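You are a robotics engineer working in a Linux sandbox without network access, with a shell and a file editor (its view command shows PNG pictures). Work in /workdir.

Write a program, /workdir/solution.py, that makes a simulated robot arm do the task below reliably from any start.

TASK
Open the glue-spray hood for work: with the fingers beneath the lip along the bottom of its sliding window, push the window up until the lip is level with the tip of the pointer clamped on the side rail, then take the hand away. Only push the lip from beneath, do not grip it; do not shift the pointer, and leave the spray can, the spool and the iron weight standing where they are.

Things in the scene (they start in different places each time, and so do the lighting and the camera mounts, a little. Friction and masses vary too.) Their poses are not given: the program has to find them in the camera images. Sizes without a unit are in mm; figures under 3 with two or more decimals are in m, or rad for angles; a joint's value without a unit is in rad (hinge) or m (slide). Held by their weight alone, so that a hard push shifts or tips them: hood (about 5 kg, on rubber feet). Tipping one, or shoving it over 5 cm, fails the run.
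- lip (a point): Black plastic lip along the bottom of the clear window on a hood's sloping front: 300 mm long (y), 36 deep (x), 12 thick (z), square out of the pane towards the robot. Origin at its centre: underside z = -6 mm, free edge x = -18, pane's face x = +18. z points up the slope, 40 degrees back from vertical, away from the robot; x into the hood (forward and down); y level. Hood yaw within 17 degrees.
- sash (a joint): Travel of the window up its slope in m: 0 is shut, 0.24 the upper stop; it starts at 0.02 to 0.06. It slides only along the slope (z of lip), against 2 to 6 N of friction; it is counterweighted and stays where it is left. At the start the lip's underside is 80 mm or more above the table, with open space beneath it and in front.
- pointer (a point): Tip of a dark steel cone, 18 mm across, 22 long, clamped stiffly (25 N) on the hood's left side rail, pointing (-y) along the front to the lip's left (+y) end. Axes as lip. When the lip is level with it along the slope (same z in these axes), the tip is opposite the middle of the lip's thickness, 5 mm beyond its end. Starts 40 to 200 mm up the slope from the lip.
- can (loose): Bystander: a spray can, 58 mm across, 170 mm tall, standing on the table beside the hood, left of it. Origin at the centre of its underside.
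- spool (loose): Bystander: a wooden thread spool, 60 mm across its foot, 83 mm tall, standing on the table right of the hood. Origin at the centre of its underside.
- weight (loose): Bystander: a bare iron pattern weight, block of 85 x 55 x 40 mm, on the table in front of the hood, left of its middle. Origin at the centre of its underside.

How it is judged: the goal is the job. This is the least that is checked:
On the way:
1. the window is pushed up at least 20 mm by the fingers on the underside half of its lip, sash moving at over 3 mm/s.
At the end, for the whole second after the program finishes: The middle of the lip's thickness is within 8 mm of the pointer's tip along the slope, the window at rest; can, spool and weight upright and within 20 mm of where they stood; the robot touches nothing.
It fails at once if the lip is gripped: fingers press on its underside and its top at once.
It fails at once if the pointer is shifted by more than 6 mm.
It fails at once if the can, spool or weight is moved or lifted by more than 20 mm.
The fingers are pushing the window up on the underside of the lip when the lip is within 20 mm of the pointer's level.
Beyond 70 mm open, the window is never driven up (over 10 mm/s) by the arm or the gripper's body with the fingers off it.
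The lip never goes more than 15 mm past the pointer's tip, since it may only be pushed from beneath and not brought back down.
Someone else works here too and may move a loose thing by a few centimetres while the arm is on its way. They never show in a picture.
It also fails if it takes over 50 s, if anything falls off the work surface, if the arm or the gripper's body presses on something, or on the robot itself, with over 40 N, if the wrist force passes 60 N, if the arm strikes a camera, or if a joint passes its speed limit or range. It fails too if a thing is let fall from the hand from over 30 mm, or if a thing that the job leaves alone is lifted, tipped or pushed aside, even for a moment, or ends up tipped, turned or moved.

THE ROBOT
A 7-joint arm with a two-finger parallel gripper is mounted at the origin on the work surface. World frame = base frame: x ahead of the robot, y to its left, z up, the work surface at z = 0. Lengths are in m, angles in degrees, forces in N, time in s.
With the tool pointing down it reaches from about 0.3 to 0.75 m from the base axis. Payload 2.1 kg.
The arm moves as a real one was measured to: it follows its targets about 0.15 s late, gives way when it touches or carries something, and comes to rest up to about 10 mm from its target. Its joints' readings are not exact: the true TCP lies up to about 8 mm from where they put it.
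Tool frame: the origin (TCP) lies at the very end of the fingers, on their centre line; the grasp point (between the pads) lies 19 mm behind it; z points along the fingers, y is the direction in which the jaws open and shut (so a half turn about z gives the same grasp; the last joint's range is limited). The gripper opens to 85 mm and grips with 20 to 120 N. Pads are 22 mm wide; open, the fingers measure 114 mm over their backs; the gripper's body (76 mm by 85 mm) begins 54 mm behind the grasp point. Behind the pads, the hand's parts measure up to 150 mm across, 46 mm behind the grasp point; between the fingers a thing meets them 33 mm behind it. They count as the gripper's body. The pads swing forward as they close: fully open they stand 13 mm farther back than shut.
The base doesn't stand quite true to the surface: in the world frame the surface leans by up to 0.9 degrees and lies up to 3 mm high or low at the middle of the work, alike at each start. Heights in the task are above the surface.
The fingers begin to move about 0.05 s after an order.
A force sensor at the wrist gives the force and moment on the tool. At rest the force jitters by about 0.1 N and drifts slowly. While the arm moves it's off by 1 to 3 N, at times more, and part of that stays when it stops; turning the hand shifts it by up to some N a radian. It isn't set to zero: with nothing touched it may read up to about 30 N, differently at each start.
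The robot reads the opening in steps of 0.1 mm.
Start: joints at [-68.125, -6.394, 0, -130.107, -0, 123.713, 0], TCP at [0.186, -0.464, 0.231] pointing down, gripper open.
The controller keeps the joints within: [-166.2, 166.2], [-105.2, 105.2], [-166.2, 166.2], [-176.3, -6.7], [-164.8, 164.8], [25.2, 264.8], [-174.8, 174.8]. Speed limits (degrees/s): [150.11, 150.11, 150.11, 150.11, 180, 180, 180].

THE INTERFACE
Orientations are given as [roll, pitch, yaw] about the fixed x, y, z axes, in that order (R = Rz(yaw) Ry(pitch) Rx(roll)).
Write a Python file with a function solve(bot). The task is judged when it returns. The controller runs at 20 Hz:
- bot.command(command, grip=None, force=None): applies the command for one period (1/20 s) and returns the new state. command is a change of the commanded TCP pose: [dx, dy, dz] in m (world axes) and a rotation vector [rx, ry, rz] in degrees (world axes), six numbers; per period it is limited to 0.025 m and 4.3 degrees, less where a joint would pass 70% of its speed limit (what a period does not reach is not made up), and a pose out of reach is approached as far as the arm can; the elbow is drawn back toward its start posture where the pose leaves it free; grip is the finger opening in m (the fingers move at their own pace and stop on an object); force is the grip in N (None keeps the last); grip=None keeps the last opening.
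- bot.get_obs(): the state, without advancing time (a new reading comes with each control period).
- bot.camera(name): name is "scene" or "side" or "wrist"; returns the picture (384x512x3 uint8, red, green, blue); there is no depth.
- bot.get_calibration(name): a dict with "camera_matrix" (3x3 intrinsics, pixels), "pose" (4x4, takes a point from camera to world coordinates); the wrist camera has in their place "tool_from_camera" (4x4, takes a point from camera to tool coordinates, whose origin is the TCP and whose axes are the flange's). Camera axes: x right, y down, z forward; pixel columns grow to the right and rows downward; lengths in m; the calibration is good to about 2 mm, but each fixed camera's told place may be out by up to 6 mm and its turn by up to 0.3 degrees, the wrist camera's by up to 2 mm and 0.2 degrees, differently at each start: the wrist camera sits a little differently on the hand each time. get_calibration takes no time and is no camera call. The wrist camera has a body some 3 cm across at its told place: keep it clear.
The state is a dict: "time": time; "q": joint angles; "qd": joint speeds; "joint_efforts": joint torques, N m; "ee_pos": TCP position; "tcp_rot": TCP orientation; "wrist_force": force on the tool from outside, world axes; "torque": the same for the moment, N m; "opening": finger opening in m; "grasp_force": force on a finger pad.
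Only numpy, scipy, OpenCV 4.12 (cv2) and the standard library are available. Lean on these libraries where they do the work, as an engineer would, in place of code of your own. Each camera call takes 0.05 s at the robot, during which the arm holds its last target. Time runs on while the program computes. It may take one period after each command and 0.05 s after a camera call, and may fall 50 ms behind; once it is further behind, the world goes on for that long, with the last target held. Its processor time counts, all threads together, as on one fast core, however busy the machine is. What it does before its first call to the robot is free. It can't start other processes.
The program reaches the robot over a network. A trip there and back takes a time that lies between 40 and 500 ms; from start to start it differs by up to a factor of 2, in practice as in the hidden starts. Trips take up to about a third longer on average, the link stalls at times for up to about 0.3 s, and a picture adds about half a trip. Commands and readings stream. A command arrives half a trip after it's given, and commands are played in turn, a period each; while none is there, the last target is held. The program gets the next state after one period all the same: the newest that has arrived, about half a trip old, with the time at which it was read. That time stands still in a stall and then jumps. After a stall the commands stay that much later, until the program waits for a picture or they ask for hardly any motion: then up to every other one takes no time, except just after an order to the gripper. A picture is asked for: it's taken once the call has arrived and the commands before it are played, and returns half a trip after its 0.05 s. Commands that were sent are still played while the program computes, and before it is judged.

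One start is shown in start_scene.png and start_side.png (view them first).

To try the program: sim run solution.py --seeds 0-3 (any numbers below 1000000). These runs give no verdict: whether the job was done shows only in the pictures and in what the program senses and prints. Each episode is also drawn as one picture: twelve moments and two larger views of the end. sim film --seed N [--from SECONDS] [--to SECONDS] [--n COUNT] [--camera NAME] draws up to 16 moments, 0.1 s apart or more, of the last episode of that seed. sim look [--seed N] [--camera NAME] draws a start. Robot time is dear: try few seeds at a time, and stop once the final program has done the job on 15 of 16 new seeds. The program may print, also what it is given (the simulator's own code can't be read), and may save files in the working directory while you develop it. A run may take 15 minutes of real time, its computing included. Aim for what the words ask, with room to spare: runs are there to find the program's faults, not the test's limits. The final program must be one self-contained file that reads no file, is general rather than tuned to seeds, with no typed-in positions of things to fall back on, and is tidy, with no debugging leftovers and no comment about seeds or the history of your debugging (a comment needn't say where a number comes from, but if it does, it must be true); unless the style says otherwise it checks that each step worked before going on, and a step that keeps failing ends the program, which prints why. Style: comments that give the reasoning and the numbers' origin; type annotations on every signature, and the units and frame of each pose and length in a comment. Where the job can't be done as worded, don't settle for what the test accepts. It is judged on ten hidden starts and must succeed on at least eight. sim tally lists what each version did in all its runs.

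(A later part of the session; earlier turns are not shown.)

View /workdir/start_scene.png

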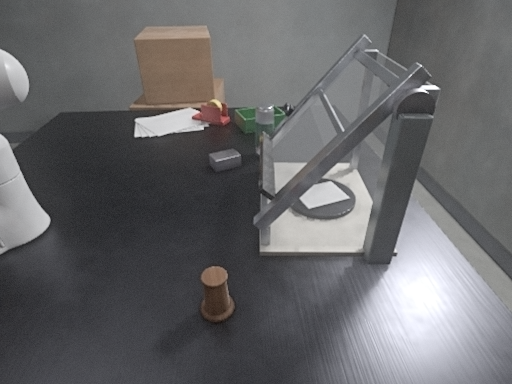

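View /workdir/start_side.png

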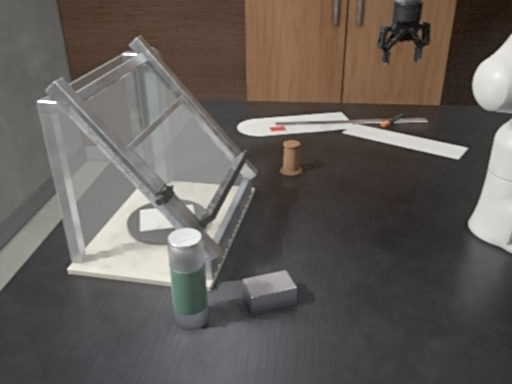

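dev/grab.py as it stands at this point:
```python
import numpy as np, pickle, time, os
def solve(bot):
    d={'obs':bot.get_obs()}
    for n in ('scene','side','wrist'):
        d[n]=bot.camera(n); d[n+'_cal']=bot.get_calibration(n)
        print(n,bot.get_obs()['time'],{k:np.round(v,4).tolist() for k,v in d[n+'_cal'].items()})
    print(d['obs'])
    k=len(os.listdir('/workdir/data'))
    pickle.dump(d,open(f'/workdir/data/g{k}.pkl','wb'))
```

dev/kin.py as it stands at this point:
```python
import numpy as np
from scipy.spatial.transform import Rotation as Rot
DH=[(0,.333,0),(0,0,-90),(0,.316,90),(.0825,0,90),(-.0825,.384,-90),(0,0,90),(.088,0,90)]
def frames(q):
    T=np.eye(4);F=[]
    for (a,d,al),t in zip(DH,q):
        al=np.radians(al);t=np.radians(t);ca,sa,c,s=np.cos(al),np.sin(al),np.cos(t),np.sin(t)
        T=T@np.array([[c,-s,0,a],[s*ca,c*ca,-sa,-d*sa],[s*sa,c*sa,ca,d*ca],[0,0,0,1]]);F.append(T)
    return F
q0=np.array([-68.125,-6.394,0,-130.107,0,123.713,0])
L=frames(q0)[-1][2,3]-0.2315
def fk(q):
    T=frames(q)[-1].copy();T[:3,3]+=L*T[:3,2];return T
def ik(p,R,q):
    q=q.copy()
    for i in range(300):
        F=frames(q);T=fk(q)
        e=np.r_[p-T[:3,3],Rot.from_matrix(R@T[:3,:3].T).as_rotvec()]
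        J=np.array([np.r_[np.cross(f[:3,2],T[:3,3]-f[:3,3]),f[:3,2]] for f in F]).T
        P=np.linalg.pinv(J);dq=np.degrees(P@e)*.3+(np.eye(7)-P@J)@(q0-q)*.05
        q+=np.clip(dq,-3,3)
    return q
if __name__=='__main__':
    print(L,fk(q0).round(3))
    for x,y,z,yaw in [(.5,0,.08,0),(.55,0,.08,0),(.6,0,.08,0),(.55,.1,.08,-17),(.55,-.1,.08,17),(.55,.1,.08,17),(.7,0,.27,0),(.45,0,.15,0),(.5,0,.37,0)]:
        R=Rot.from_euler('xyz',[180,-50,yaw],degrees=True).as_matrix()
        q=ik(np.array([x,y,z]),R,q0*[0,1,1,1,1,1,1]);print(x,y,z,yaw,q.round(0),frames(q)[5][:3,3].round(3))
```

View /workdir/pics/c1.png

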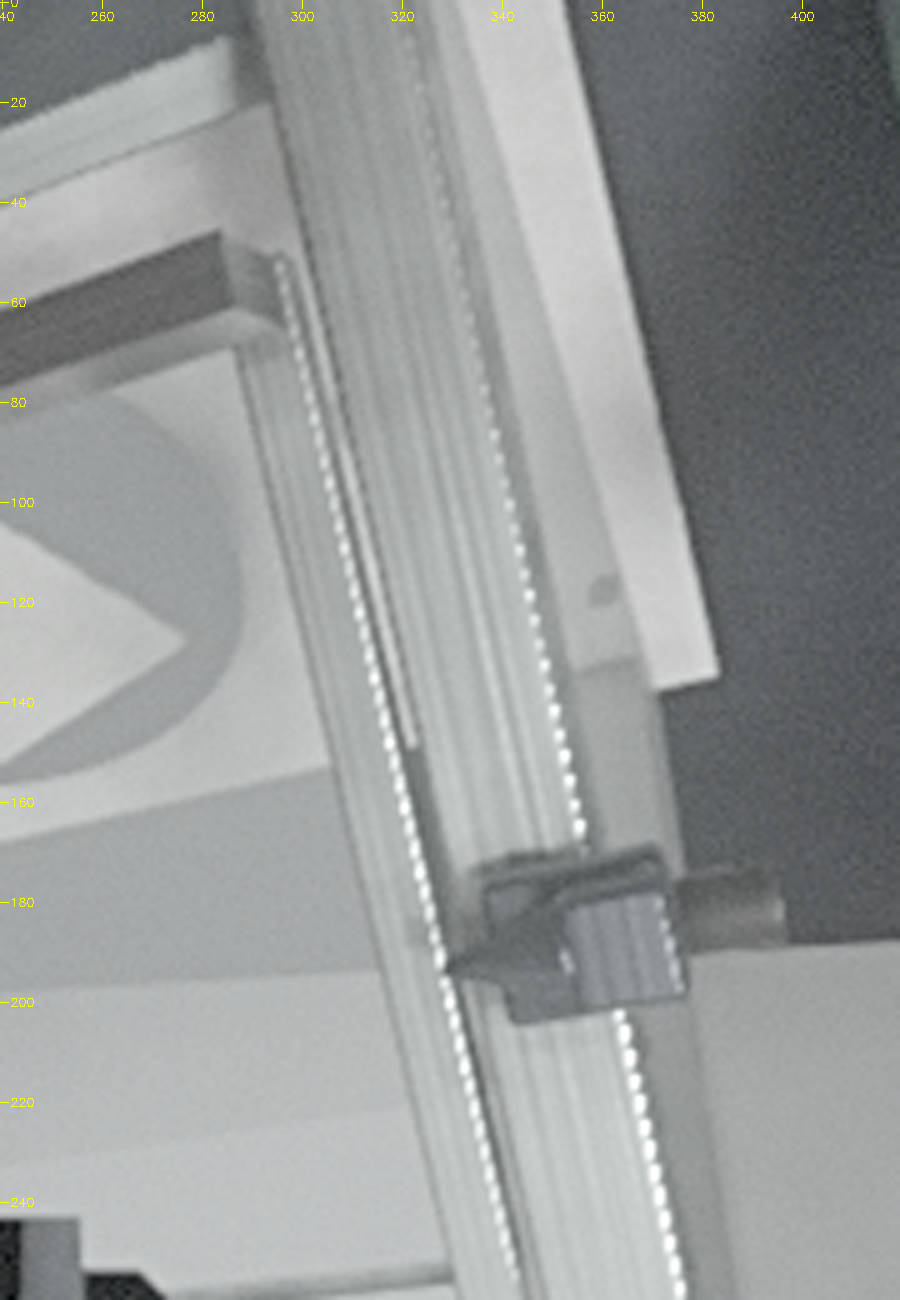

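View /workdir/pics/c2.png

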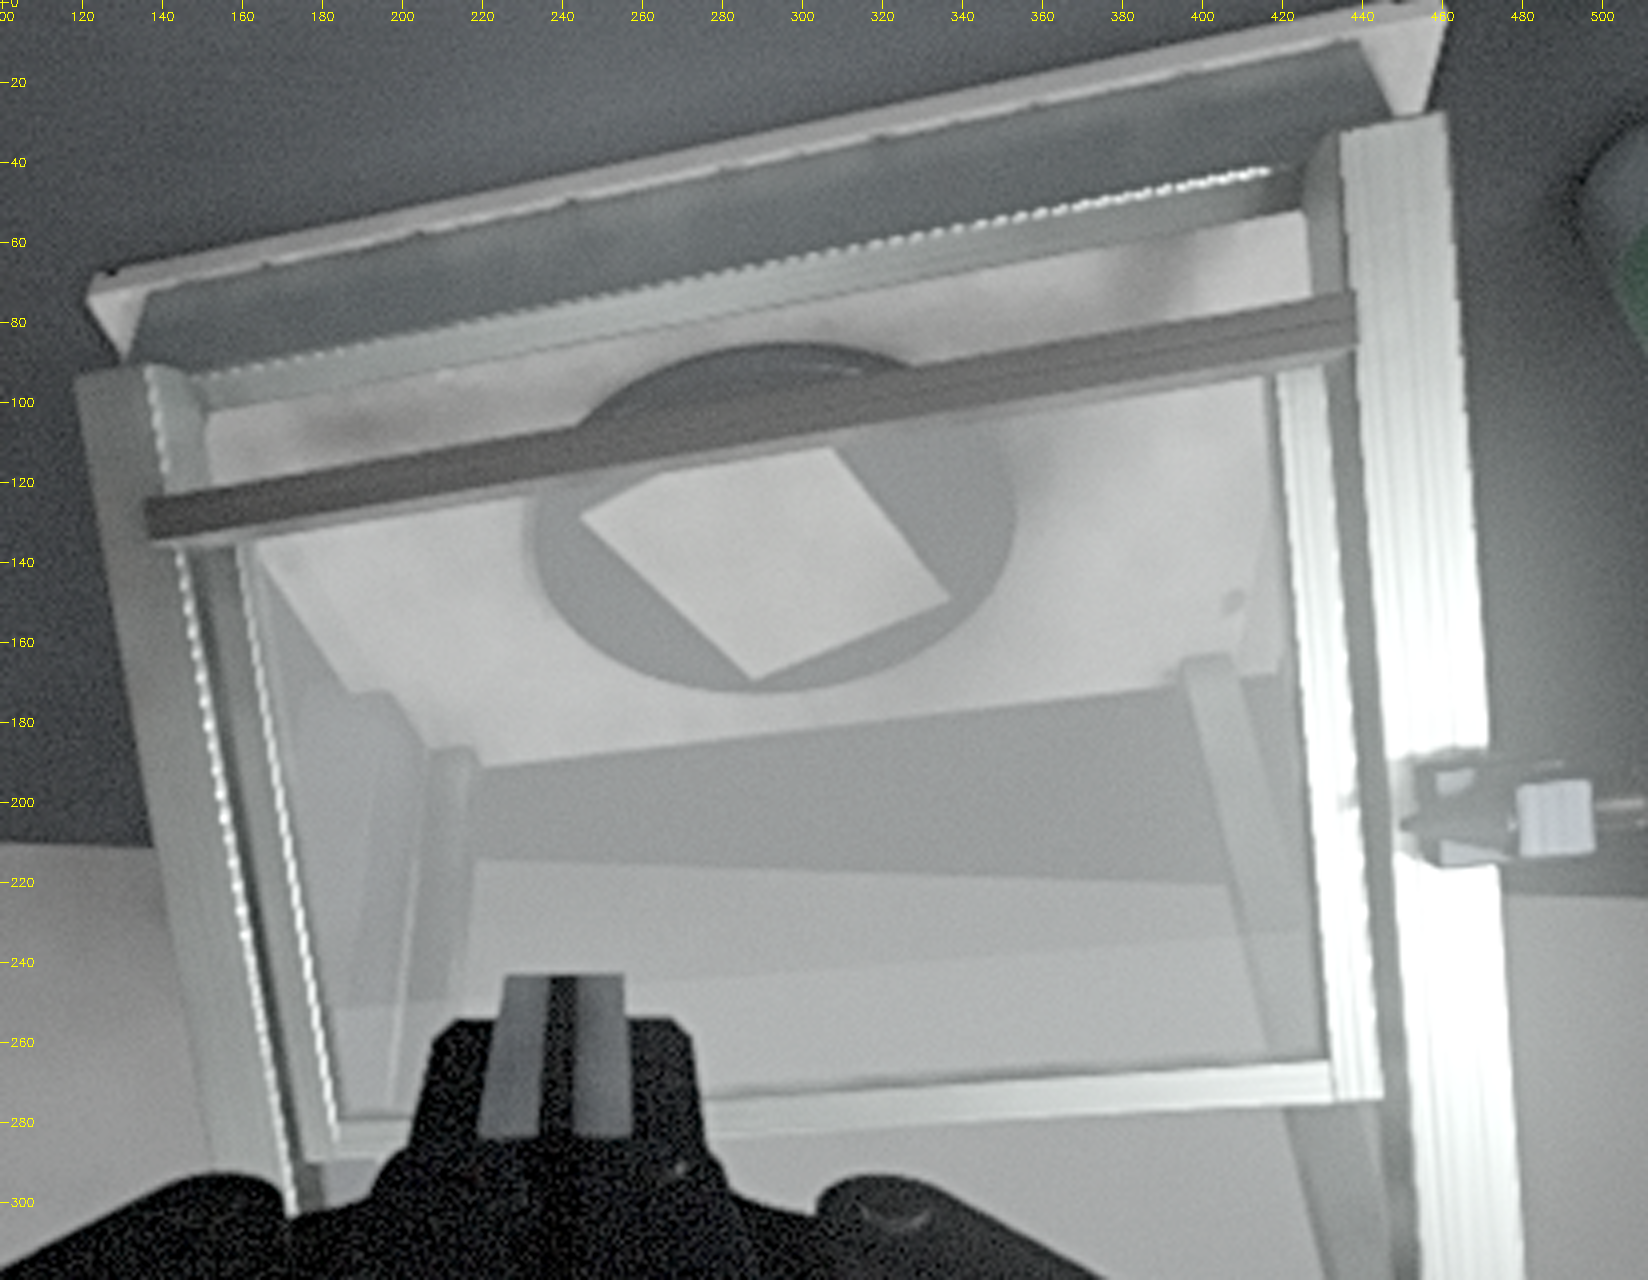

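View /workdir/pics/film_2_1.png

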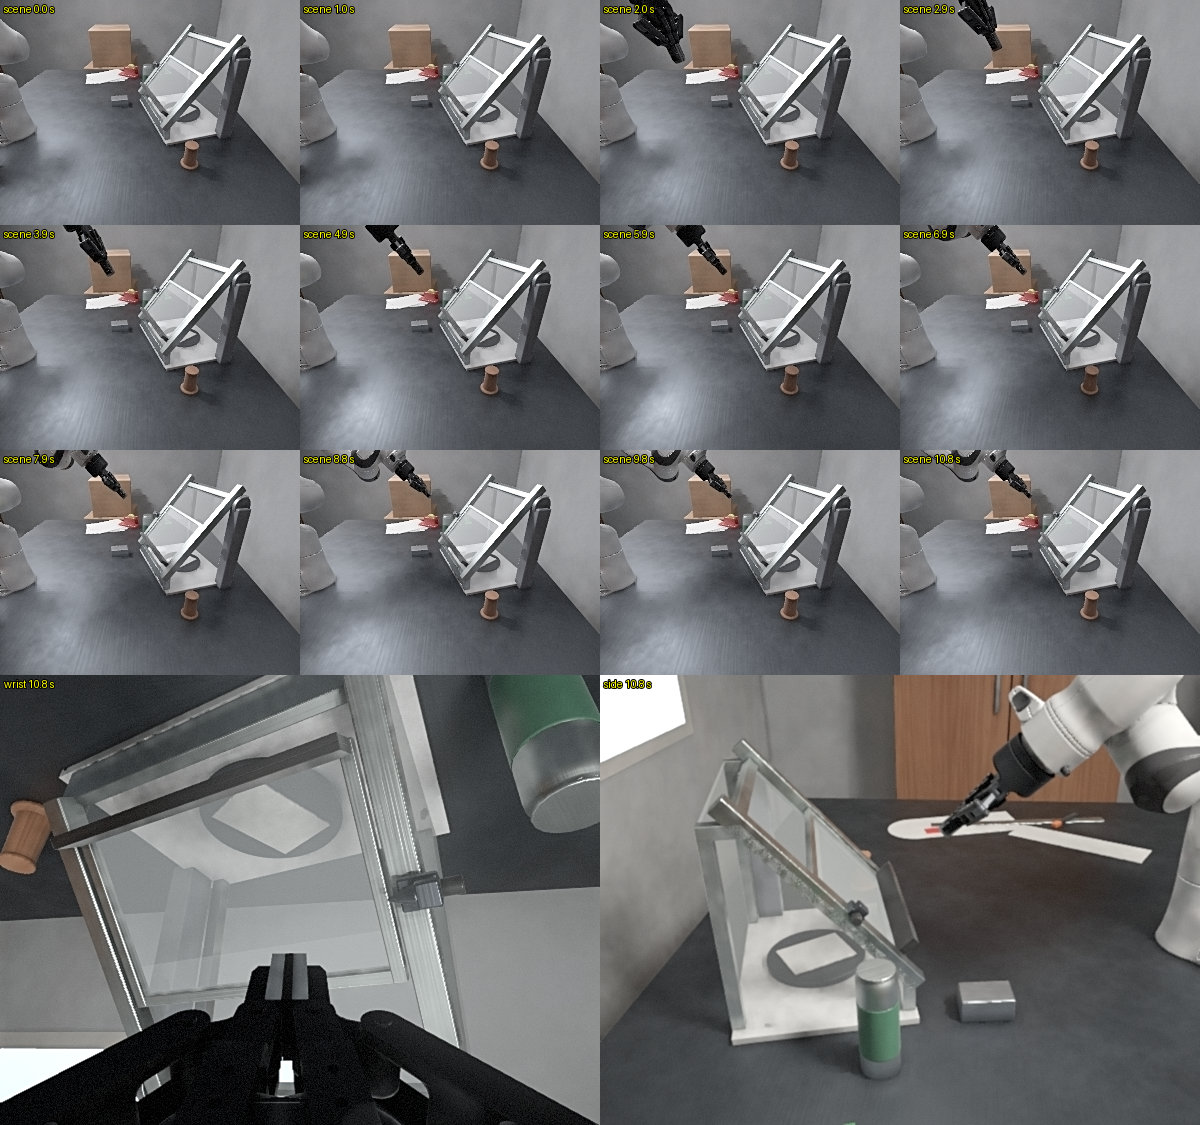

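```bash
cd /workdir; cat > dev/ba.py <<'E'
import pickle,numpy as np
from scipy.spatial.transform import Rotation as Rot
from scipy.optimize import least_squares
d=pickle.load(open('data/g1.pkl','rb'))
cams={n:(d[n+'_cal']['camera_matrix'],d[n+'_cal']['pose']) for n in('scene','side')}
for i,o in enumerate(d['wobs']):
    T=np.eye(4);T[:3,:3]=Rot.from_euler('xyz',o['tcp_rot'],degrees=True).as_matrix();T[:3,3]=o['ee_pos']
    cams[f'w{i}']=(d['wrist_cal']['camera_matrix'],T@d['wrist_cal']['tool_from_camera'])
f={'scene':lambda X,Y:(200+X/4-.5,20+Y/4-.5),'side':lambda X,Y:(X/3-.5,20+Y/3-.5),'w0':lambda X,Y:(X/2-.5,Y/2-.5),'w1':lambda X,Y:(100+X/4-.5,Y/4-.5),'w2':lambda X,Y:(240+X/5-.5,Y/5-.5)}
P=dict(h=.07,rf=.012,rb=.042,ri=.158,ro=.183,rl=.42,s=.06,p=.18,bx0=-.01,bx1=.28,bw=.2,bz0=.004,bz1=.014,st=.2,sx=.016,sw=.15,si=.138,sb=.012,
 tx=0,px=-.012,py0=.177,py1=.192,pz=.008,cx=.004,cy=.16,cz=.012,X=.55,Y=.09,yaw=.27,bz=.38,bb=.02,bxx=.03)
def pts(p):
    a=np.radians(40);Rs=Rot.from_euler('y',a).as_matrix()
    S=lambda x,y,z:Rs@[x,y,z]+[0,0,p['h']]
    H=lambda *v:np.array(v)
    g=type('o',(),p)
    return [
 (S(g.rf,g.ro,0),dict(w1=(1445,113),side=(820,730),scene=(163,540))),
 (S(g.rf,g.ri,0),dict(w1=(1340,132))),
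 (S(g.rf,-g.ro,0),dict(w1=(76,377),w0=(437,191),scene=(333,797))),
 (S(g.rf,-g.ri,0),dict(w1=(146,366),w0=(475,188),scene=(315,772))),
 (S(g.rf,g.ro,g.rl),dict(scene=(520,76),side=(288,257))),
 (S(g.rb,g.ro,g.rl),dict(side=(253,292))),
 (S(g.rb,g.ri,g.rl),dict(scene=(558,103))),
 (S(g.rf,-g.ro,g.rl),dict(scene=(882,150),side=(345,101))),
 (S(g.rf,-g.ri,g.rl),dict(scene=(850,146))),
 (S(g.rb,-g.ro,g.rl),dict(scene=(909,187))),
 (S(-.018,.15,g.s-.006),dict(w1=(1353,291),w2=(220,232),side=(804,630))),
 (S(-.018,.15,g.s+.006),dict(w1=(1357,343),w2=(230,308),scene=(190,476))),
 (S(-.018,-.15,g.s-.006),dict(w1=(144,499),scene=(324,686))),
 (S(-.018,-.15,g.s+.006),dict(w1=(149,540),scene=(335,672),side=(726,422))),
 (S(.018,-.15,g.s+.006),dict(scene=(373,698))),
 (S(g.sx,g.sw,g.s+g.st),dict(w1=(1383,1098),w0=(987,566),scene=(386,285))),
 (S(g.sx,g.si,g.s+g.st-g.sb),dict(w1=(1330,1060),w0=(966,547),scene=(388,305))),
 (S(g.tx,.155,g.p),dict(w1=(1400,823),w2=(445,968))),
 (S(g.px,g.py0,g.p-g.pz),dict(w1=(1518,787),w2=(563,905))),
 (S(g.px,g.py1,g.p-g.pz),dict(w1=(1592,780),w2=(662,890))),
 (S(g.px,g.py1,g.p+g.pz),dict(w1=(1593,850),w2=(683,995))),
 (S(g.px,g.py0,g.p+g.pz),dict(w1=(1520,857),w2=(580,1010))),
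 (S(g.cx,g.cy,g.p+g.cz),dict(w1=(1440,866),w2=(510,1024))),
 (S(g.cx,g.cy,g.p-g.cz),dict(w2=(485,885))),
 (H(g.bx0,g.bw,g.bz1),dict(scene=(174,592),side=(806,828),w0=(1023,129))),
 (H(g.bx0,g.bw,g.bz0),dict(side=(806,843))),
 (H(g.bx0,-g.bw,g.bz1),dict(scene=(360,905),w1=(88,298),w0=(416,153))),
 (H(g.bx0,-g.bw,g.bz0),dict(scene=(360,916),w1=(96,275))),
 (H(g.bx1,g.bw,g.bz1),dict(side=(315,884),w1=(1280,672),w2=(719,675))),
 (H(g.bx1,g.bw,g.bz0),dict(side=(317,902))),
 (S(g.bxx,g.ri,g.bz+g.bb),dict(scene=(522,128))),
 (S(g.bxx,g.ri,g.bz),dict(scene=(502,156))),
 ]
names=list(P);cn=list(cams)
def res(x,show=False):
    p=dict(zip(names,x));c=x[len(names):].reshape(-1,6);r=[]
    Rz=Rot.from_euler('z',p['yaw']).as_matrix()
    for k,(pt,ob) in enumerate(pts(p)):
        w=Rz@pt+[p['X'],p['Y'],0]
        for n,uv in ob.items():
            K,T=cams[n];e=c[cn.index(n)];R=Rot.from_rotvec(e[3:]).as_matrix()@T[:3,:3]
            q=K@(R.T@(w-T[:3,3]-e[:3]));er=q[:2]/q[2]-f[n](*uv);r+=list(er/.7)
            if show and np.abs(er).max()>1.2:print(k,n,er.round(1))
    return np.r_[r,(c/[.004,.004,.004,.006,.006,.006]).ravel(),(x[:len(names)]-list(P.values()))/.05]
s=least_squares(res,np.r_[list(P.values()),np.zeros(6*len(cn))],loss='soft_l1',x_scale=.01)
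res(s.x,True);print({k:round(float(v),4) for k,v in zip(names,s.x)});print(s.x[len(names):].reshape(-1,6).round(4))
E
python3 dev/ba.py
```

```text
11 w2 [1.5 0.3]
14 scene [1.8 0.5]
26 scene [ 0.3 -1.6]
{'h': 0.0823, 'rf': 0.0108, 'rb': 0.0352, 'ri': 0.1578, 'ro': 0.1805, 'rl': 0.4071, 's': 0.0464, 'p': 0.1636, 'bx0': 0.0218, 'bx1': 0.3129, 'bw': 0.1999, 'bz0': 0.0062, 'bz1': 0.0182, 'st': 0.1956, 'sx': 0.0168, 'sw': 0.1545, 'si': 0.142, 'sb': 0.0116, 'tx': -0.0071, 'px': -0.0168, 'py0': 0.1771, 'py1': 0.1923, 'pz': 0.0084, 'cx': -0.0045, 'cy': 0.164, 'cz': 0.0121, 'X': 0.537, 'Y': 0.0809, 'yaw': 0.2657, 'bz': 0.3589, 'bb': 0.0221, 'bxx': 0.0245}
[[ 0.001   0.0006  0.007  -0.0035  0.0046 -0.0039]
 [ 0.0013  0.0035 -0.0018 -0.0081 -0.0014  0.0017]
 [-0.0012 -0.0015 -0.0004 -0.0026  0.0036  0.0079]
 [-0.0024  0.001  -0.0008 -0.0168  0.0059  0.0009]
 [ 0.0012 -0.0038 -0.0007 -0.008   0.0127 -0.0031]]
```

```bash
cd /workdir; cat > dev/grab.py <<'E'
import pickle, os
def solve(bot):
    d={}
    for n in ('scene','side'):
        d[n]=bot.camera(n); d[n+'_cal']=bot.get_calibration(n)
    k=len(os.listdir('/workdir/data')); print(k)
    pickle.dump(d,open(f'/workdir/data/g{k}.pkl','wb'))
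E
sim run dev/grab.py --seeds 2-13 | grep -v peaks | tr '\n' ' '; python3 -c "
import pickle,cv2,numpy as np
w=[]
for k in range(2,14):
    d=pickle.load(open(f'data/g{k}.pkl','rb'));w.append(np.hstack([d['scene'][:340,170:],d['side'][:340,:342]])[...,::-1])
cv2.imwrite('pics/c1.png',np.vstack([np.hstack(w[i:i+3]) for i in range(0,12,3)]))"
```

View /workdir/pics/c1.png

```text
seed 2: ran (1.78 s)   printed:     3 seed 3: ran (1.77 s)   printed:     2 seed 4: ran (1.7 s)   printed:     4 seed 5: ran (2.09 s)   printed:     5 seed 6: ran (1.75 s)   printed:     6 seed 7: ran (1.81 s)   printed:     7 seed 8: ran (1.72 s)   printed:     8 seed 9: ran (1.67 s)   printed:     9 seed 10: ran (1.69 s)   printed:     11 seed 11: ran (1.75 s)   printed:     10 seed 12: ran (1.67 s)   printed:     12 seed 13: ran (1.81 s)   printed:     13 12 run
```

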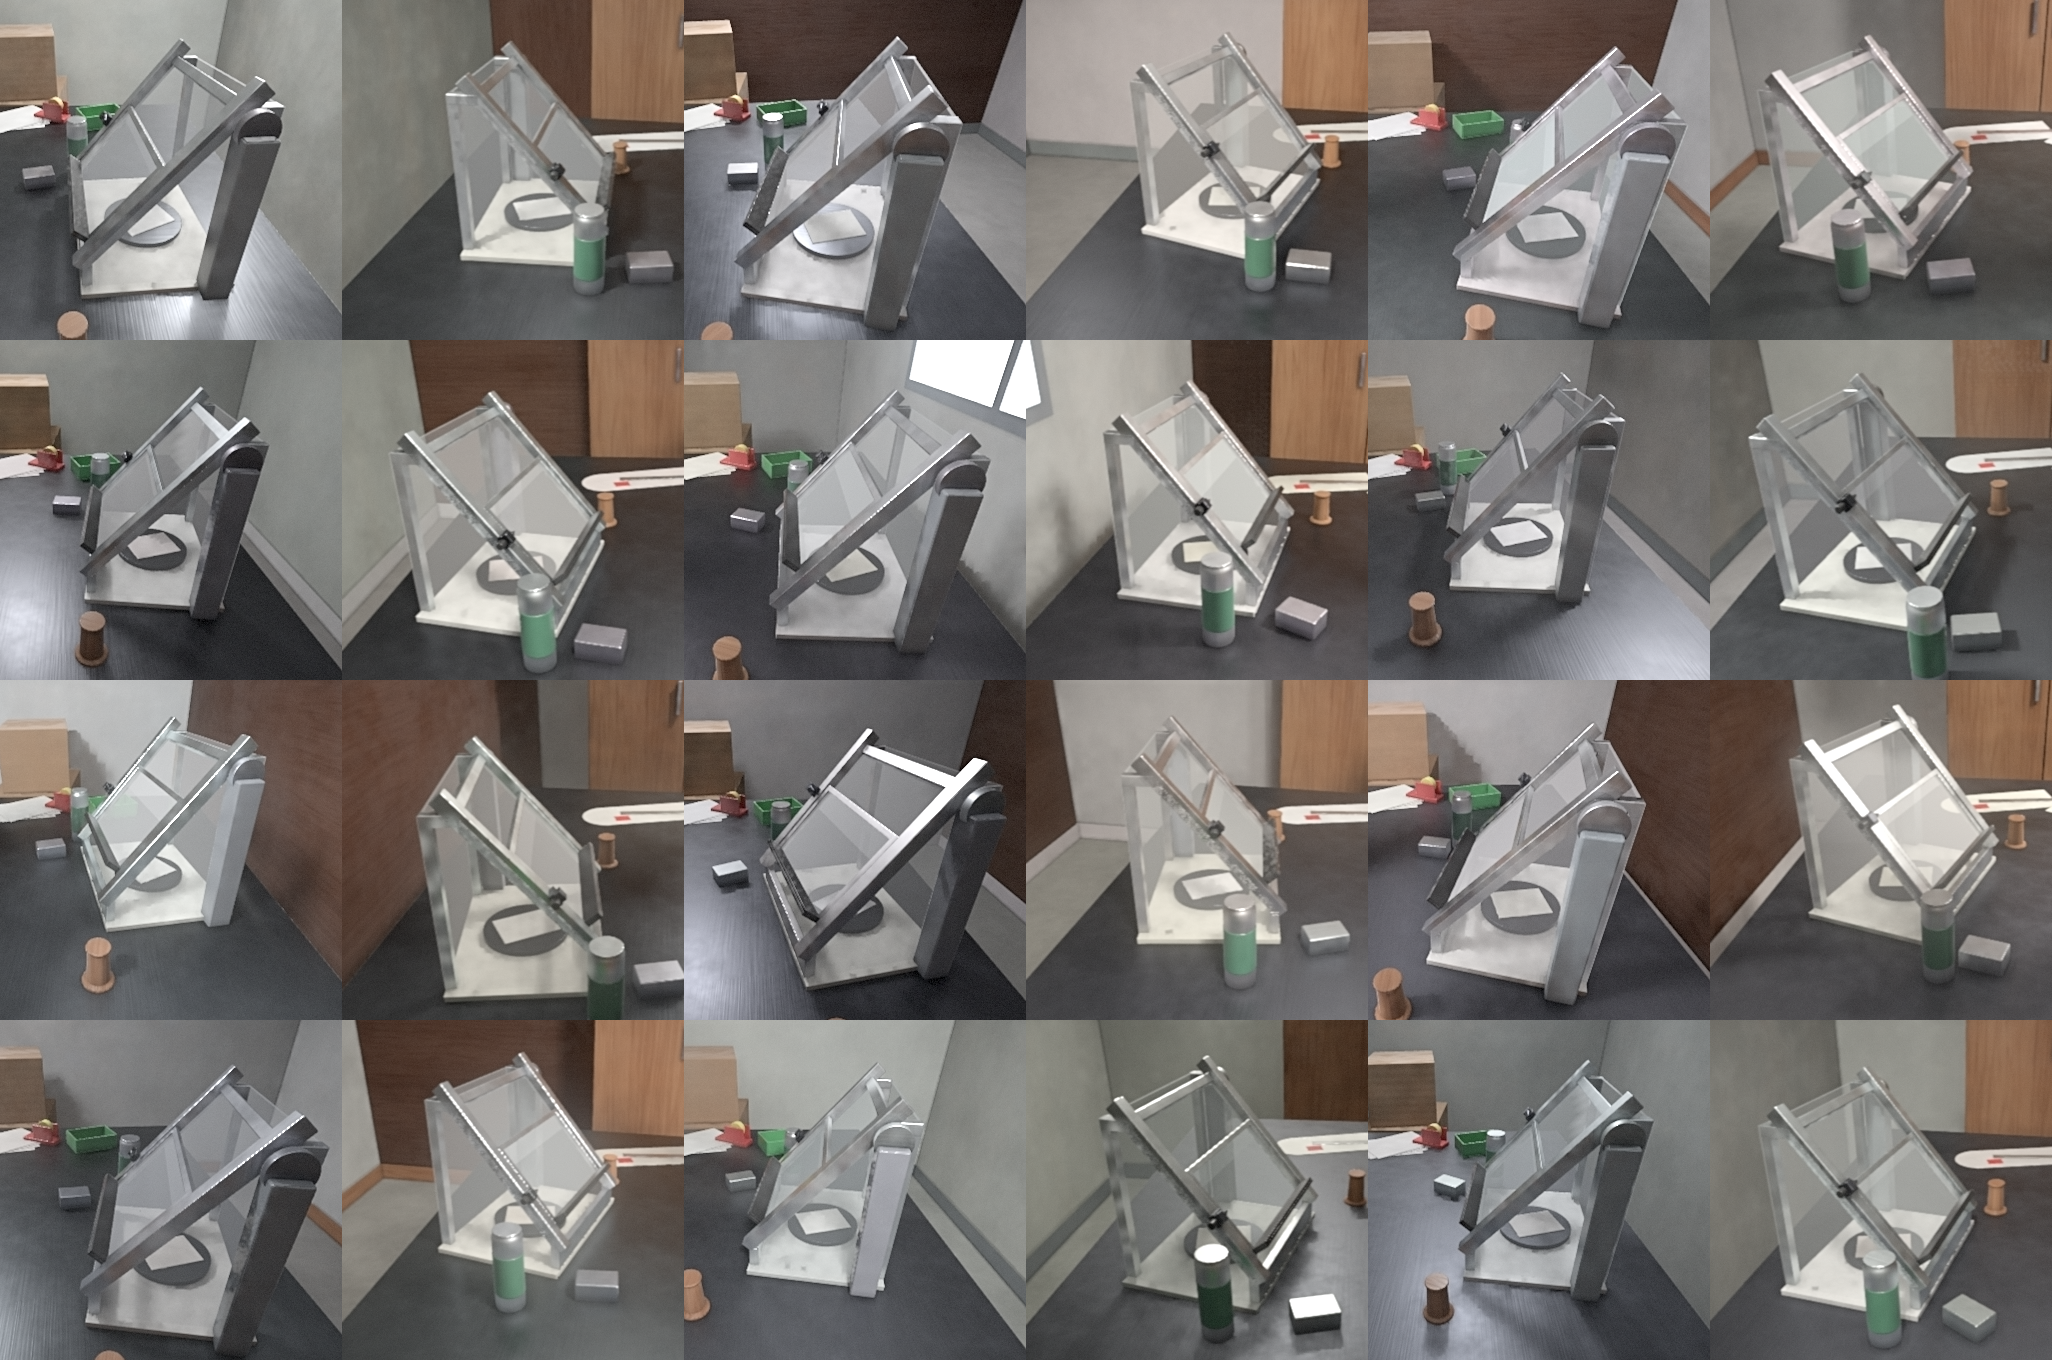

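```bash
cd /workdir; cat > dev/vis.py <<'E'
from __future__ import annotations

from dataclasses import dataclass, replace
from typing import Any

import cv2
import numpy as np
from scipy.optimize import least_squares
from scipy.spatial.transform import Rotation

Array = np.ndarray

SLOPE = np.radians(40.0)
RAIL_FOOT_HEIGHT = 0.0823


def transform(rotation: Array, position: Any) -> Array:
    pose = np.eye(4)
    pose[:3, :3], pose[:3, 3] = rotation, position
    return pose


def apply(pose: Array, points: Array) -> Array:
    return points @ pose[:3, :3].T + pose[:3, 3]


LEVEL_FROM_SLOPE = transform(Rotation.from_euler("y", SLOPE).as_matrix(), [0, 0, RAIL_FOOT_HEIGHT])
SLOPE_FROM_LEVEL = np.linalg.inv(LEVEL_FROM_SLOPE)


@dataclass(frozen=True)
class Box:
    x: tuple[float, float]
    y: tuple[float, float]
    z: tuple[float, float]
    level: bool = False

    def edges(self) -> Array:
        corners = np.array([[x, y, z] for x in self.x for y in self.y for z in self.z])
        if self.level:
            corners = apply(SLOPE_FROM_LEVEL, corners)
        return corners[[(i, i | bit) for bit in (1, 2, 4) for i in range(8) if not i & bit]]

    def hides(self, points: Array, eye: Array) -> Array:
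        if self.level:
            points, eye = apply(LEVEL_FROM_SLOPE, points), apply(LEVEL_FROM_SLOPE, eye)
        low, high = np.array([self.x, self.y, self.z]).T
        ray = eye - points + 1e-12
        a, b = (low + 2e-4 - points) / ray, (high - 2e-4 - points) / ray
        return np.maximum(np.minimum(a, b).max(-1), 0) < np.minimum(np.maximum(a, b).min(-1), 1)


FRAME = (
    Box((0.0108, 0.0352), (0.1578, 0.1805), (0.0, 0.4071)),
    Box((0.0108, 0.0352), (-0.1805, -0.1578), (0.0, 0.4071)),
    Box((0.0218, 0.3129), (-0.2, 0.2), (0.0062, 0.0182), level=True),
)
SASH = (
    Box((-0.018, 0.018), (-0.15, 0.15), (-0.006, 0.006)),
)
CLAMP = (
    Box((-0.0168, 0.0), (0.1771, 0.1923), (-0.0084, 0.0084)),
    Box((-0.0045, 0.0108), (0.164, 0.19), (-0.0121, 0.0121)),
)


def cut(edges: Array, length: float) -> Array:
    pieces = []
    for start, end in edges:
        knots = np.linspace(start, end, int(np.ceil(np.linalg.norm(end - start) / length)) + 1)
        pieces.append(np.stack([knots[:-1], knots[1:]], axis=1))
    return np.concatenate(pieces)


@dataclass
class View:
    gradient: Array
    intrinsics: Array
    pose: Array

    def project(self, hood: Array, points: Array) -> Array:
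        rays = apply(np.linalg.inv(self.pose) @ hood, points) @ self.intrinsics.T
        return rays[..., :2] / np.maximum(rays[..., 2:], 1e-3)

    def eye(self, hood: Array) -> Array:
        return apply(np.linalg.inv(hood), self.pose[:3, 3])


def gradient_of(image: Array) -> Array:
    grey = cv2.GaussianBlur(cv2.cvtColor(image, cv2.COLOR_RGB2GRAY).astype(np.float32), (0, 0), 0.7)
    return np.dstack([cv2.Sobel(grey, cv2.CV_32F, 1, 0), cv2.Sobel(grey, cv2.CV_32F, 0, 1)]) / 8


def in_sight(pieces, eye, boxes):
    middle = pieces.mean(axis=-2)
    return ~np.any([box.hides(middle, eye) for box in boxes], axis=0)


def normals(ends: Array) -> Array:
    along = ends[..., 1, :] - ends[..., 0, :]
    return along[..., ::-1] * [1, -1] / (np.linalg.norm(along, axis=-1, keepdims=True) + 1e-9)


def strength(g):
    return g * g / (g * g + 4.0 ** 2)


def hood_pose(x, y, yaw):
    return transform(Rotation.from_euler("z", yaw).as_matrix(), [x, y, 0]) @ LEVEL_FROM_SLOPE

FRAME_PIECES = cut(np.concatenate([b.edges() for b in FRAME]), 0.03)

def search_hood(views):
    step = 0.01
    xs, ys, yaws = np.arange(0.40, 0.75, step), np.arange(-0.25, 0.25, step), np.radians(np.arange(-20, 20.1, 2.5))
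    shifts = np.stack(np.meshgrid(xs, ys, [0.0], indexing="ij"), -1).reshape(-1, 3)
    votes = np.zeros((len(yaws), len(shifts)))
    bins = 12
    for view in views:
        maps = []
        for angle in np.arange(bins) * np.pi / bins:
            across = np.abs(view.gradient @ np.float32([np.cos(angle), np.sin(angle)]))
            along = np.abs(view.gradient @ np.float32([-np.sin(angle), np.cos(angle)]))
            edge = strength(np.maximum(across - 2 * along, 0))
            edge = cv2.GaussianBlur(cv2.dilate(edge, np.ones((3, 3))), (0, 0), 1.5)
            maps.append(edge - cv2.blur(edge, (31, 31)))
        for row, yaw in zip(votes, yaws):
            middle = hood_pose(xs.mean(), ys.mean(), yaw)
            pieces = FRAME_PIECES[in_sight(FRAME_PIECES, view.eye(middle), FRAME)]
            n = normals(view.project(middle, pieces))
            which = np.round(np.arctan2(n[:, 1], n[:, 0]) * bins / np.pi).astype(int) % bins
            points = apply(hood_pose(0, 0, yaw), pieces.mean(axis=1))
            P = view.intrinsics @ np.linalg.inv(view.pose)[:3]
            rays = np.float32(points @ P[:, :3].T + P[:, 3])[:, None] + np.float32(shifts @ P[:, :3].T)
            pixels = rays[..., :2] / rays[..., 2:]
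            for k in np.unique(which):
                row += cv2.remap(maps[k], pixels[which == k], None, cv2.INTER_NEAREST).sum(axis=0)
    i, j = np.unravel_index(votes.argmax(), votes.shape)
    far = np.linalg.norm(shifts - shifts[j], axis=1) > 0.04
    print(shifts[j], np.degrees(yaws[i]), votes.max(), votes[:, far].max())
    return hood_pose(*shifts[j, :2], yaws[i])
E
cat > dev/t1.py <<'E'
import sys,time,pickle;sys.path.insert(0,'dev')
from vis import *
out=[]
for k in range(1,14):
    d=pickle.load(open(f'data/g{k}.pkl','rb'))
    t=time.time()
    V=[View(gradient_of(d[n]),d[n+'_cal']['camera_matrix'],d[n+'_cal']['pose']) for n in('scene','side')]
    H=search_hood(V);print(k,time.time()-t)
    ims=[]
    for v,n in zip(V,('scene','side')):
        im=d[n][...,::-1].copy();p=FRAME_PIECES[in_sight(FRAME_PIECES,v.eye(H),FRAME)]
        for a,b in v.project(H,p): cv2.line(im,tuple((a*16).astype(int)),tuple((b*16).astype(int)),(0,0,255),1,cv2.LINE_AA,4)
        ims.append(im)
    out.append(np.hstack([ims[0][:340,170:],ims[1][:340,:342]]))
out=out[1:]
cv2.imwrite('pics/c1.png',np.vstack([np.hstack(out[i:i+3]) for i in range(0,12,3)]))
E
python3 dev/t1.py
```

View /workdir/pics/c1.png

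```text
[0.53 0.09 0.  ] 14.999999999999998 84.73086379468441 45.66719617322087
1 0.47263050079345703
[ 0.5  -0.06  0.  ] 2.5 88.81394076347351 38.99317817762494
2 0.4498414993286133
[ 0.52 -0.03  0.  ] -12.5 66.01114598661661 45.34573104977608
3 0.4390101432800293
[0.56 0.02 0.  ] -14.999999999999998 69.49598823487759 37.101463347673416
4 0.4454636573791504
[0.55 0.06 0.  ] -7.499999999999999 72.12548851966858 40.07351300120354
5 0.4429483413696289
[ 0.54 -0.03  0.  ] -5.0 94.4880879893899 46.97823951393366
6 0.4306488037109375
[0.54 0.09 0.  ] -10.0 69.48303455114365 27.848853960633278
7 0.4157905578613281
[0.52 0.08 0.  ] 10.0 88.48623895645142 40.62795378267765
8 0.43581700325012207
[ 0.56 -0.04  0.  ] 10.0 71.54682660847902 44.71936918795109
9 0.4422726631164551
[5.10000000e-01 2.22044605e-16 0.00000000e+00] -14.999999999999998 66.0302145704627 35.06021639704704
10 0.4488539695739746
[ 0.56 -0.06  0.  ] -10.0 67.75861313939095 46.54846412688494
11 0.4206087589263916
[0.52 0.09 0.  ] -10.0 70.58028227090836 29.750455543398857
12 0.41376614570617676
[0.56 0.07 0.  ] -7.499999999999999 76.52991370856762 36.19986668229103
13 0.45131635665893555
```

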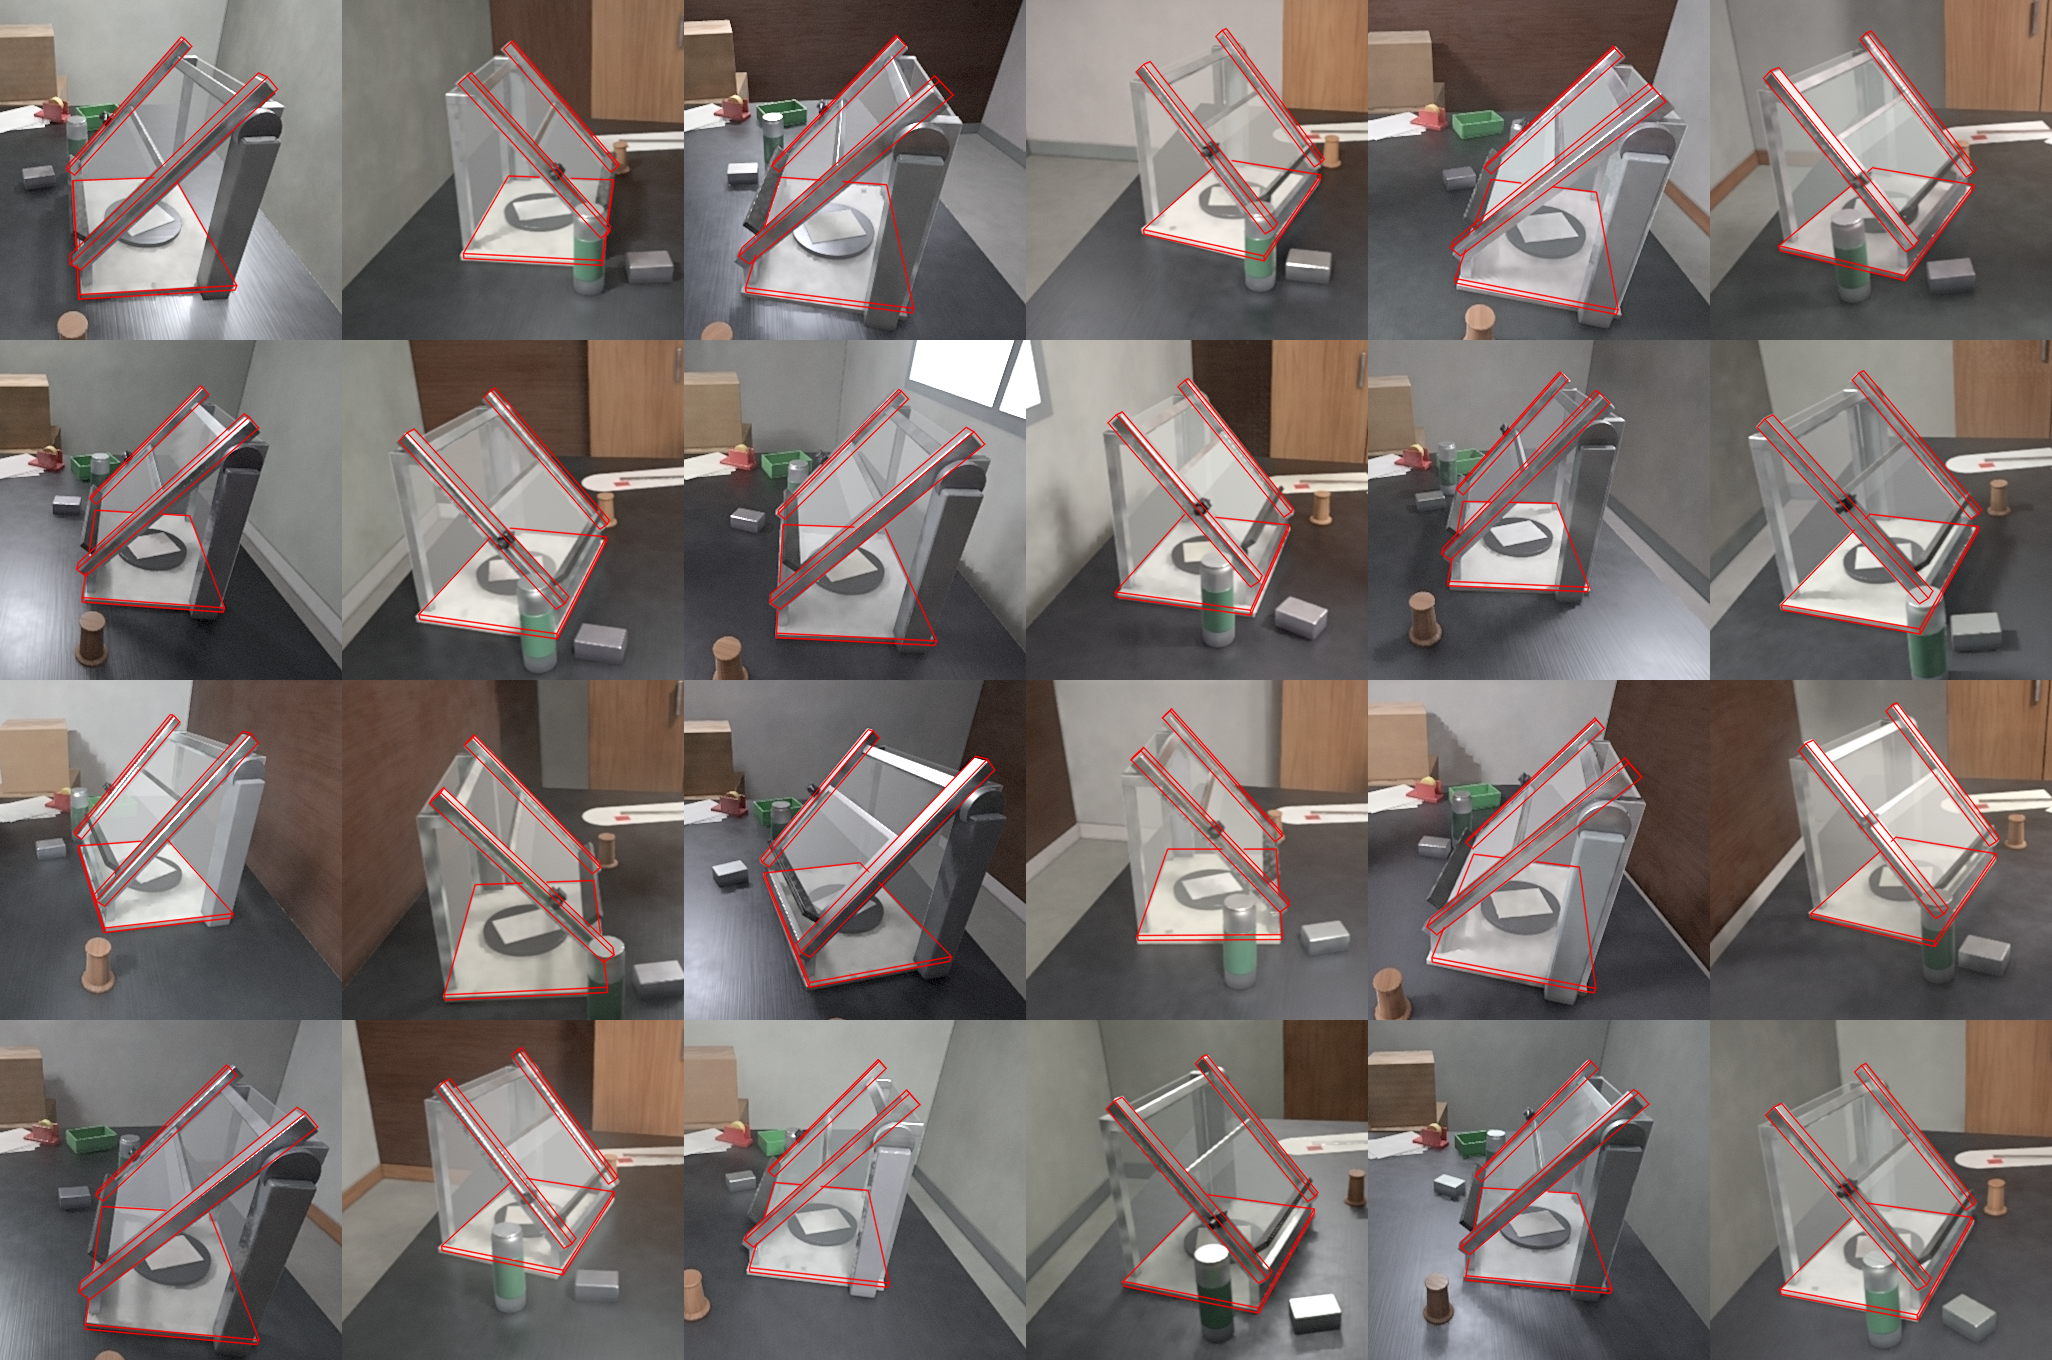

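```bash
cd /workdir; cat > dev/t2.py <<'E'
import sys;sys.path.insert(0,'dev')
from kin import *
from vis import hood_pose,apply
for X,Y,yaw in [(.49,-.08,17),(.49,-.08,-17),(.49,.1,17),(.49,.1,-17),(.49,-.08,0),(.57,.1,-17),(.57,-.08,17)]:
    H=hood_pose(X,Y,np.radians(yaw));q=np.array([-20,-40,10,-155,10,150,-20.]);print(X,Y,yaw)
    for p,t in [((-.174,.06,.198),-16.5),((-.045,.08,.08),7),((-.04,.08,-.012),7),((0,.08,-.012),7),((0,.08,.24),7)]:
        t=np.radians(t);x=np.array([-np.sin(t),0,np.cos(t)]);z=np.array([np.cos(t),0,np.sin(t)])
        R=H[:3,:3]@np.c_[x,np.cross(z,x),z];q=ik(apply(H,np.array(p)),R,q);w=frames(q)[5][:3,3]
        print('   ',q.round(),np.hypot(*w[:2]).round(3),w[2].round(3),frames(q)[3][:3,3].round(2))
E
python3 dev/t2.py; sim film --seed 1 --from 9 --to 10.7 --n 1 --camera side
```

```text
0.49 -0.08 17
    [ -13.  -39.    5. -153.   29.  143.  -44.] 0.252 0.544 [-0.13  0.04  0.63]
    [  82.  -37.  -97. -173.   -5.  223.  -45.] 0.208 0.273 [ 0.05 -0.21  0.58]
    [  83.  -61. -116. -177.   -4.  232.  -75.] 0.168 0.232 [ 0.04 -0.3   0.46]
    [  91.  -67. -120. -170.   -3.  235.  -77.] 0.199 0.21 [ 0.08 -0.31  0.42]
    [  89.  -21.  -89. -152.   -4.  205.  -24.] 0.337 0.351 [ 0.08 -0.12  0.63]
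0.49 -0.08 -17
    [ -28.  -36.   28. -150.   13.  150.    8.] 0.283 0.531 [-0.09  0.09  0.63]
    [ -93.  -35.  103. -165.    3.  221.   42.] 0.254 0.27 [0.09 0.19 0.58]
    [ -96.  -52.  119. -169.    8.  232.   59.] 0.207 0.214 [0.1  0.27 0.49]
    [-104.  -58.  124. -163.    7.  234.   61.] 0.237 0.19 [0.14 0.27 0.46]
    [-106.  -24.  102. -143.   -6.  203.   32.] 0.384 0.356 [0.12 0.12 0.61]
0.49 0.1 17
    [  -4.  -38.   23. -152.   26.  149.  -17.] 0.269 0.533 [-0.13  0.04  0.63]
    [ -12.   12.   39. -167.   14.  236.  -10.] 0.237 0.252 [0.14 0.02 0.63]
    [  -4.   34.   29. -169.   11.  258.  -14.] 0.186 0.18 [0.24 0.02 0.55]
    [  -3.   40.   26. -162.   10.  257.  -16.] 0.216 0.155 [0.26 0.02 0.53]
    [ -10.    7.   37. -145.   21.  209.  -17.] 0.376 0.348 [0.11 0.03 0.64]
0.49 0.1 -17
    [ -27.  -36.   48. -142.   10.  143.   32.] 0.333 0.538 [-0.1   0.12  0.62]
    [ -63.  -51.  103. -155.   23.  193.   51.] 0.315 0.279 [-0.04  0.26  0.52]
    [ -61.  -58.  116. -158.   29.  196.   61.] 0.281 0.216 [-0.08  0.29  0.47]
    [ -71.  -60.  121. -153.   27.  200.   62.] 0.297 0.191 [-0.03  0.3   0.45]
    [ -83.  -41.  100. -137.   14.  187.   38.] 0.416 0.36 [0.05 0.22 0.56]
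0.49 -0.08 0
    [ -17.  -38.   15. -153.   21.  149.  -18.] 0.26 0.533 [-0.12  0.06  0.63]
    [ -30.   10.   31. -169.    4.  235.   -6.] 0.225 0.252 [ 0.13 -0.03  0.63]
    [ -25.   33.   23. -171.    3.  258.  -13.] 0.171 0.18 [ 0.23 -0.07  0.56]
    [ -23.   38.   22. -164.    3.  257.  -15.] 0.202 0.154 [ 0.25 -0.07  0.53]
    [ -30.    5.   32. -147.    6.  208.   -6.] 0.362 0.345 [ 0.11 -0.01  0.64]
0.57 0.1 -17
    [ -41.  -22.   58. -130.   -2.  146.   38.] 0.4 0.541 [-0.01  0.1   0.64]
    [ -80.  -50.  109. -142.   19.  193.   48.] 0.384 0.276 [0.03 0.27 0.51]
    [ -77.  -58.  118. -146.   24.  197.   57.] 0.345 0.211 [0.01 0.3  0.47]
    [ -85.  -61.  122. -141.   22.  200.   58.] 0.365 0.187 [0.05 0.3  0.45]
    [-101.  -43.  112. -121.   18.  184.   33.] 0.493 0.357 [0.12 0.22 0.54]
0.57 -0.08 17
    [ -20.  -23.   14. -141.   33.  146.  -46.] 0.332 0.546 [-0.04  0.04  0.66]
    [ -41.   -2.   39. -146.  138.  154. -151.] 0.366 0.389 [0.07 0.   0.65]
    [ -32.    4.   23. -154.  144.  144. -165.] 0.327 0.323 [ 0.1  -0.02  0.64]
    [ -17.   11.   10. -148.  148.  143. -169.] 0.357 0.298 [ 0.14 -0.03  0.63]
    [ -11.    8.   17. -120.  119.  171. -127.] 0.479 0.463 [0.13 0.   0.63]
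picture: /workdir/pics/part_0_1.png
```

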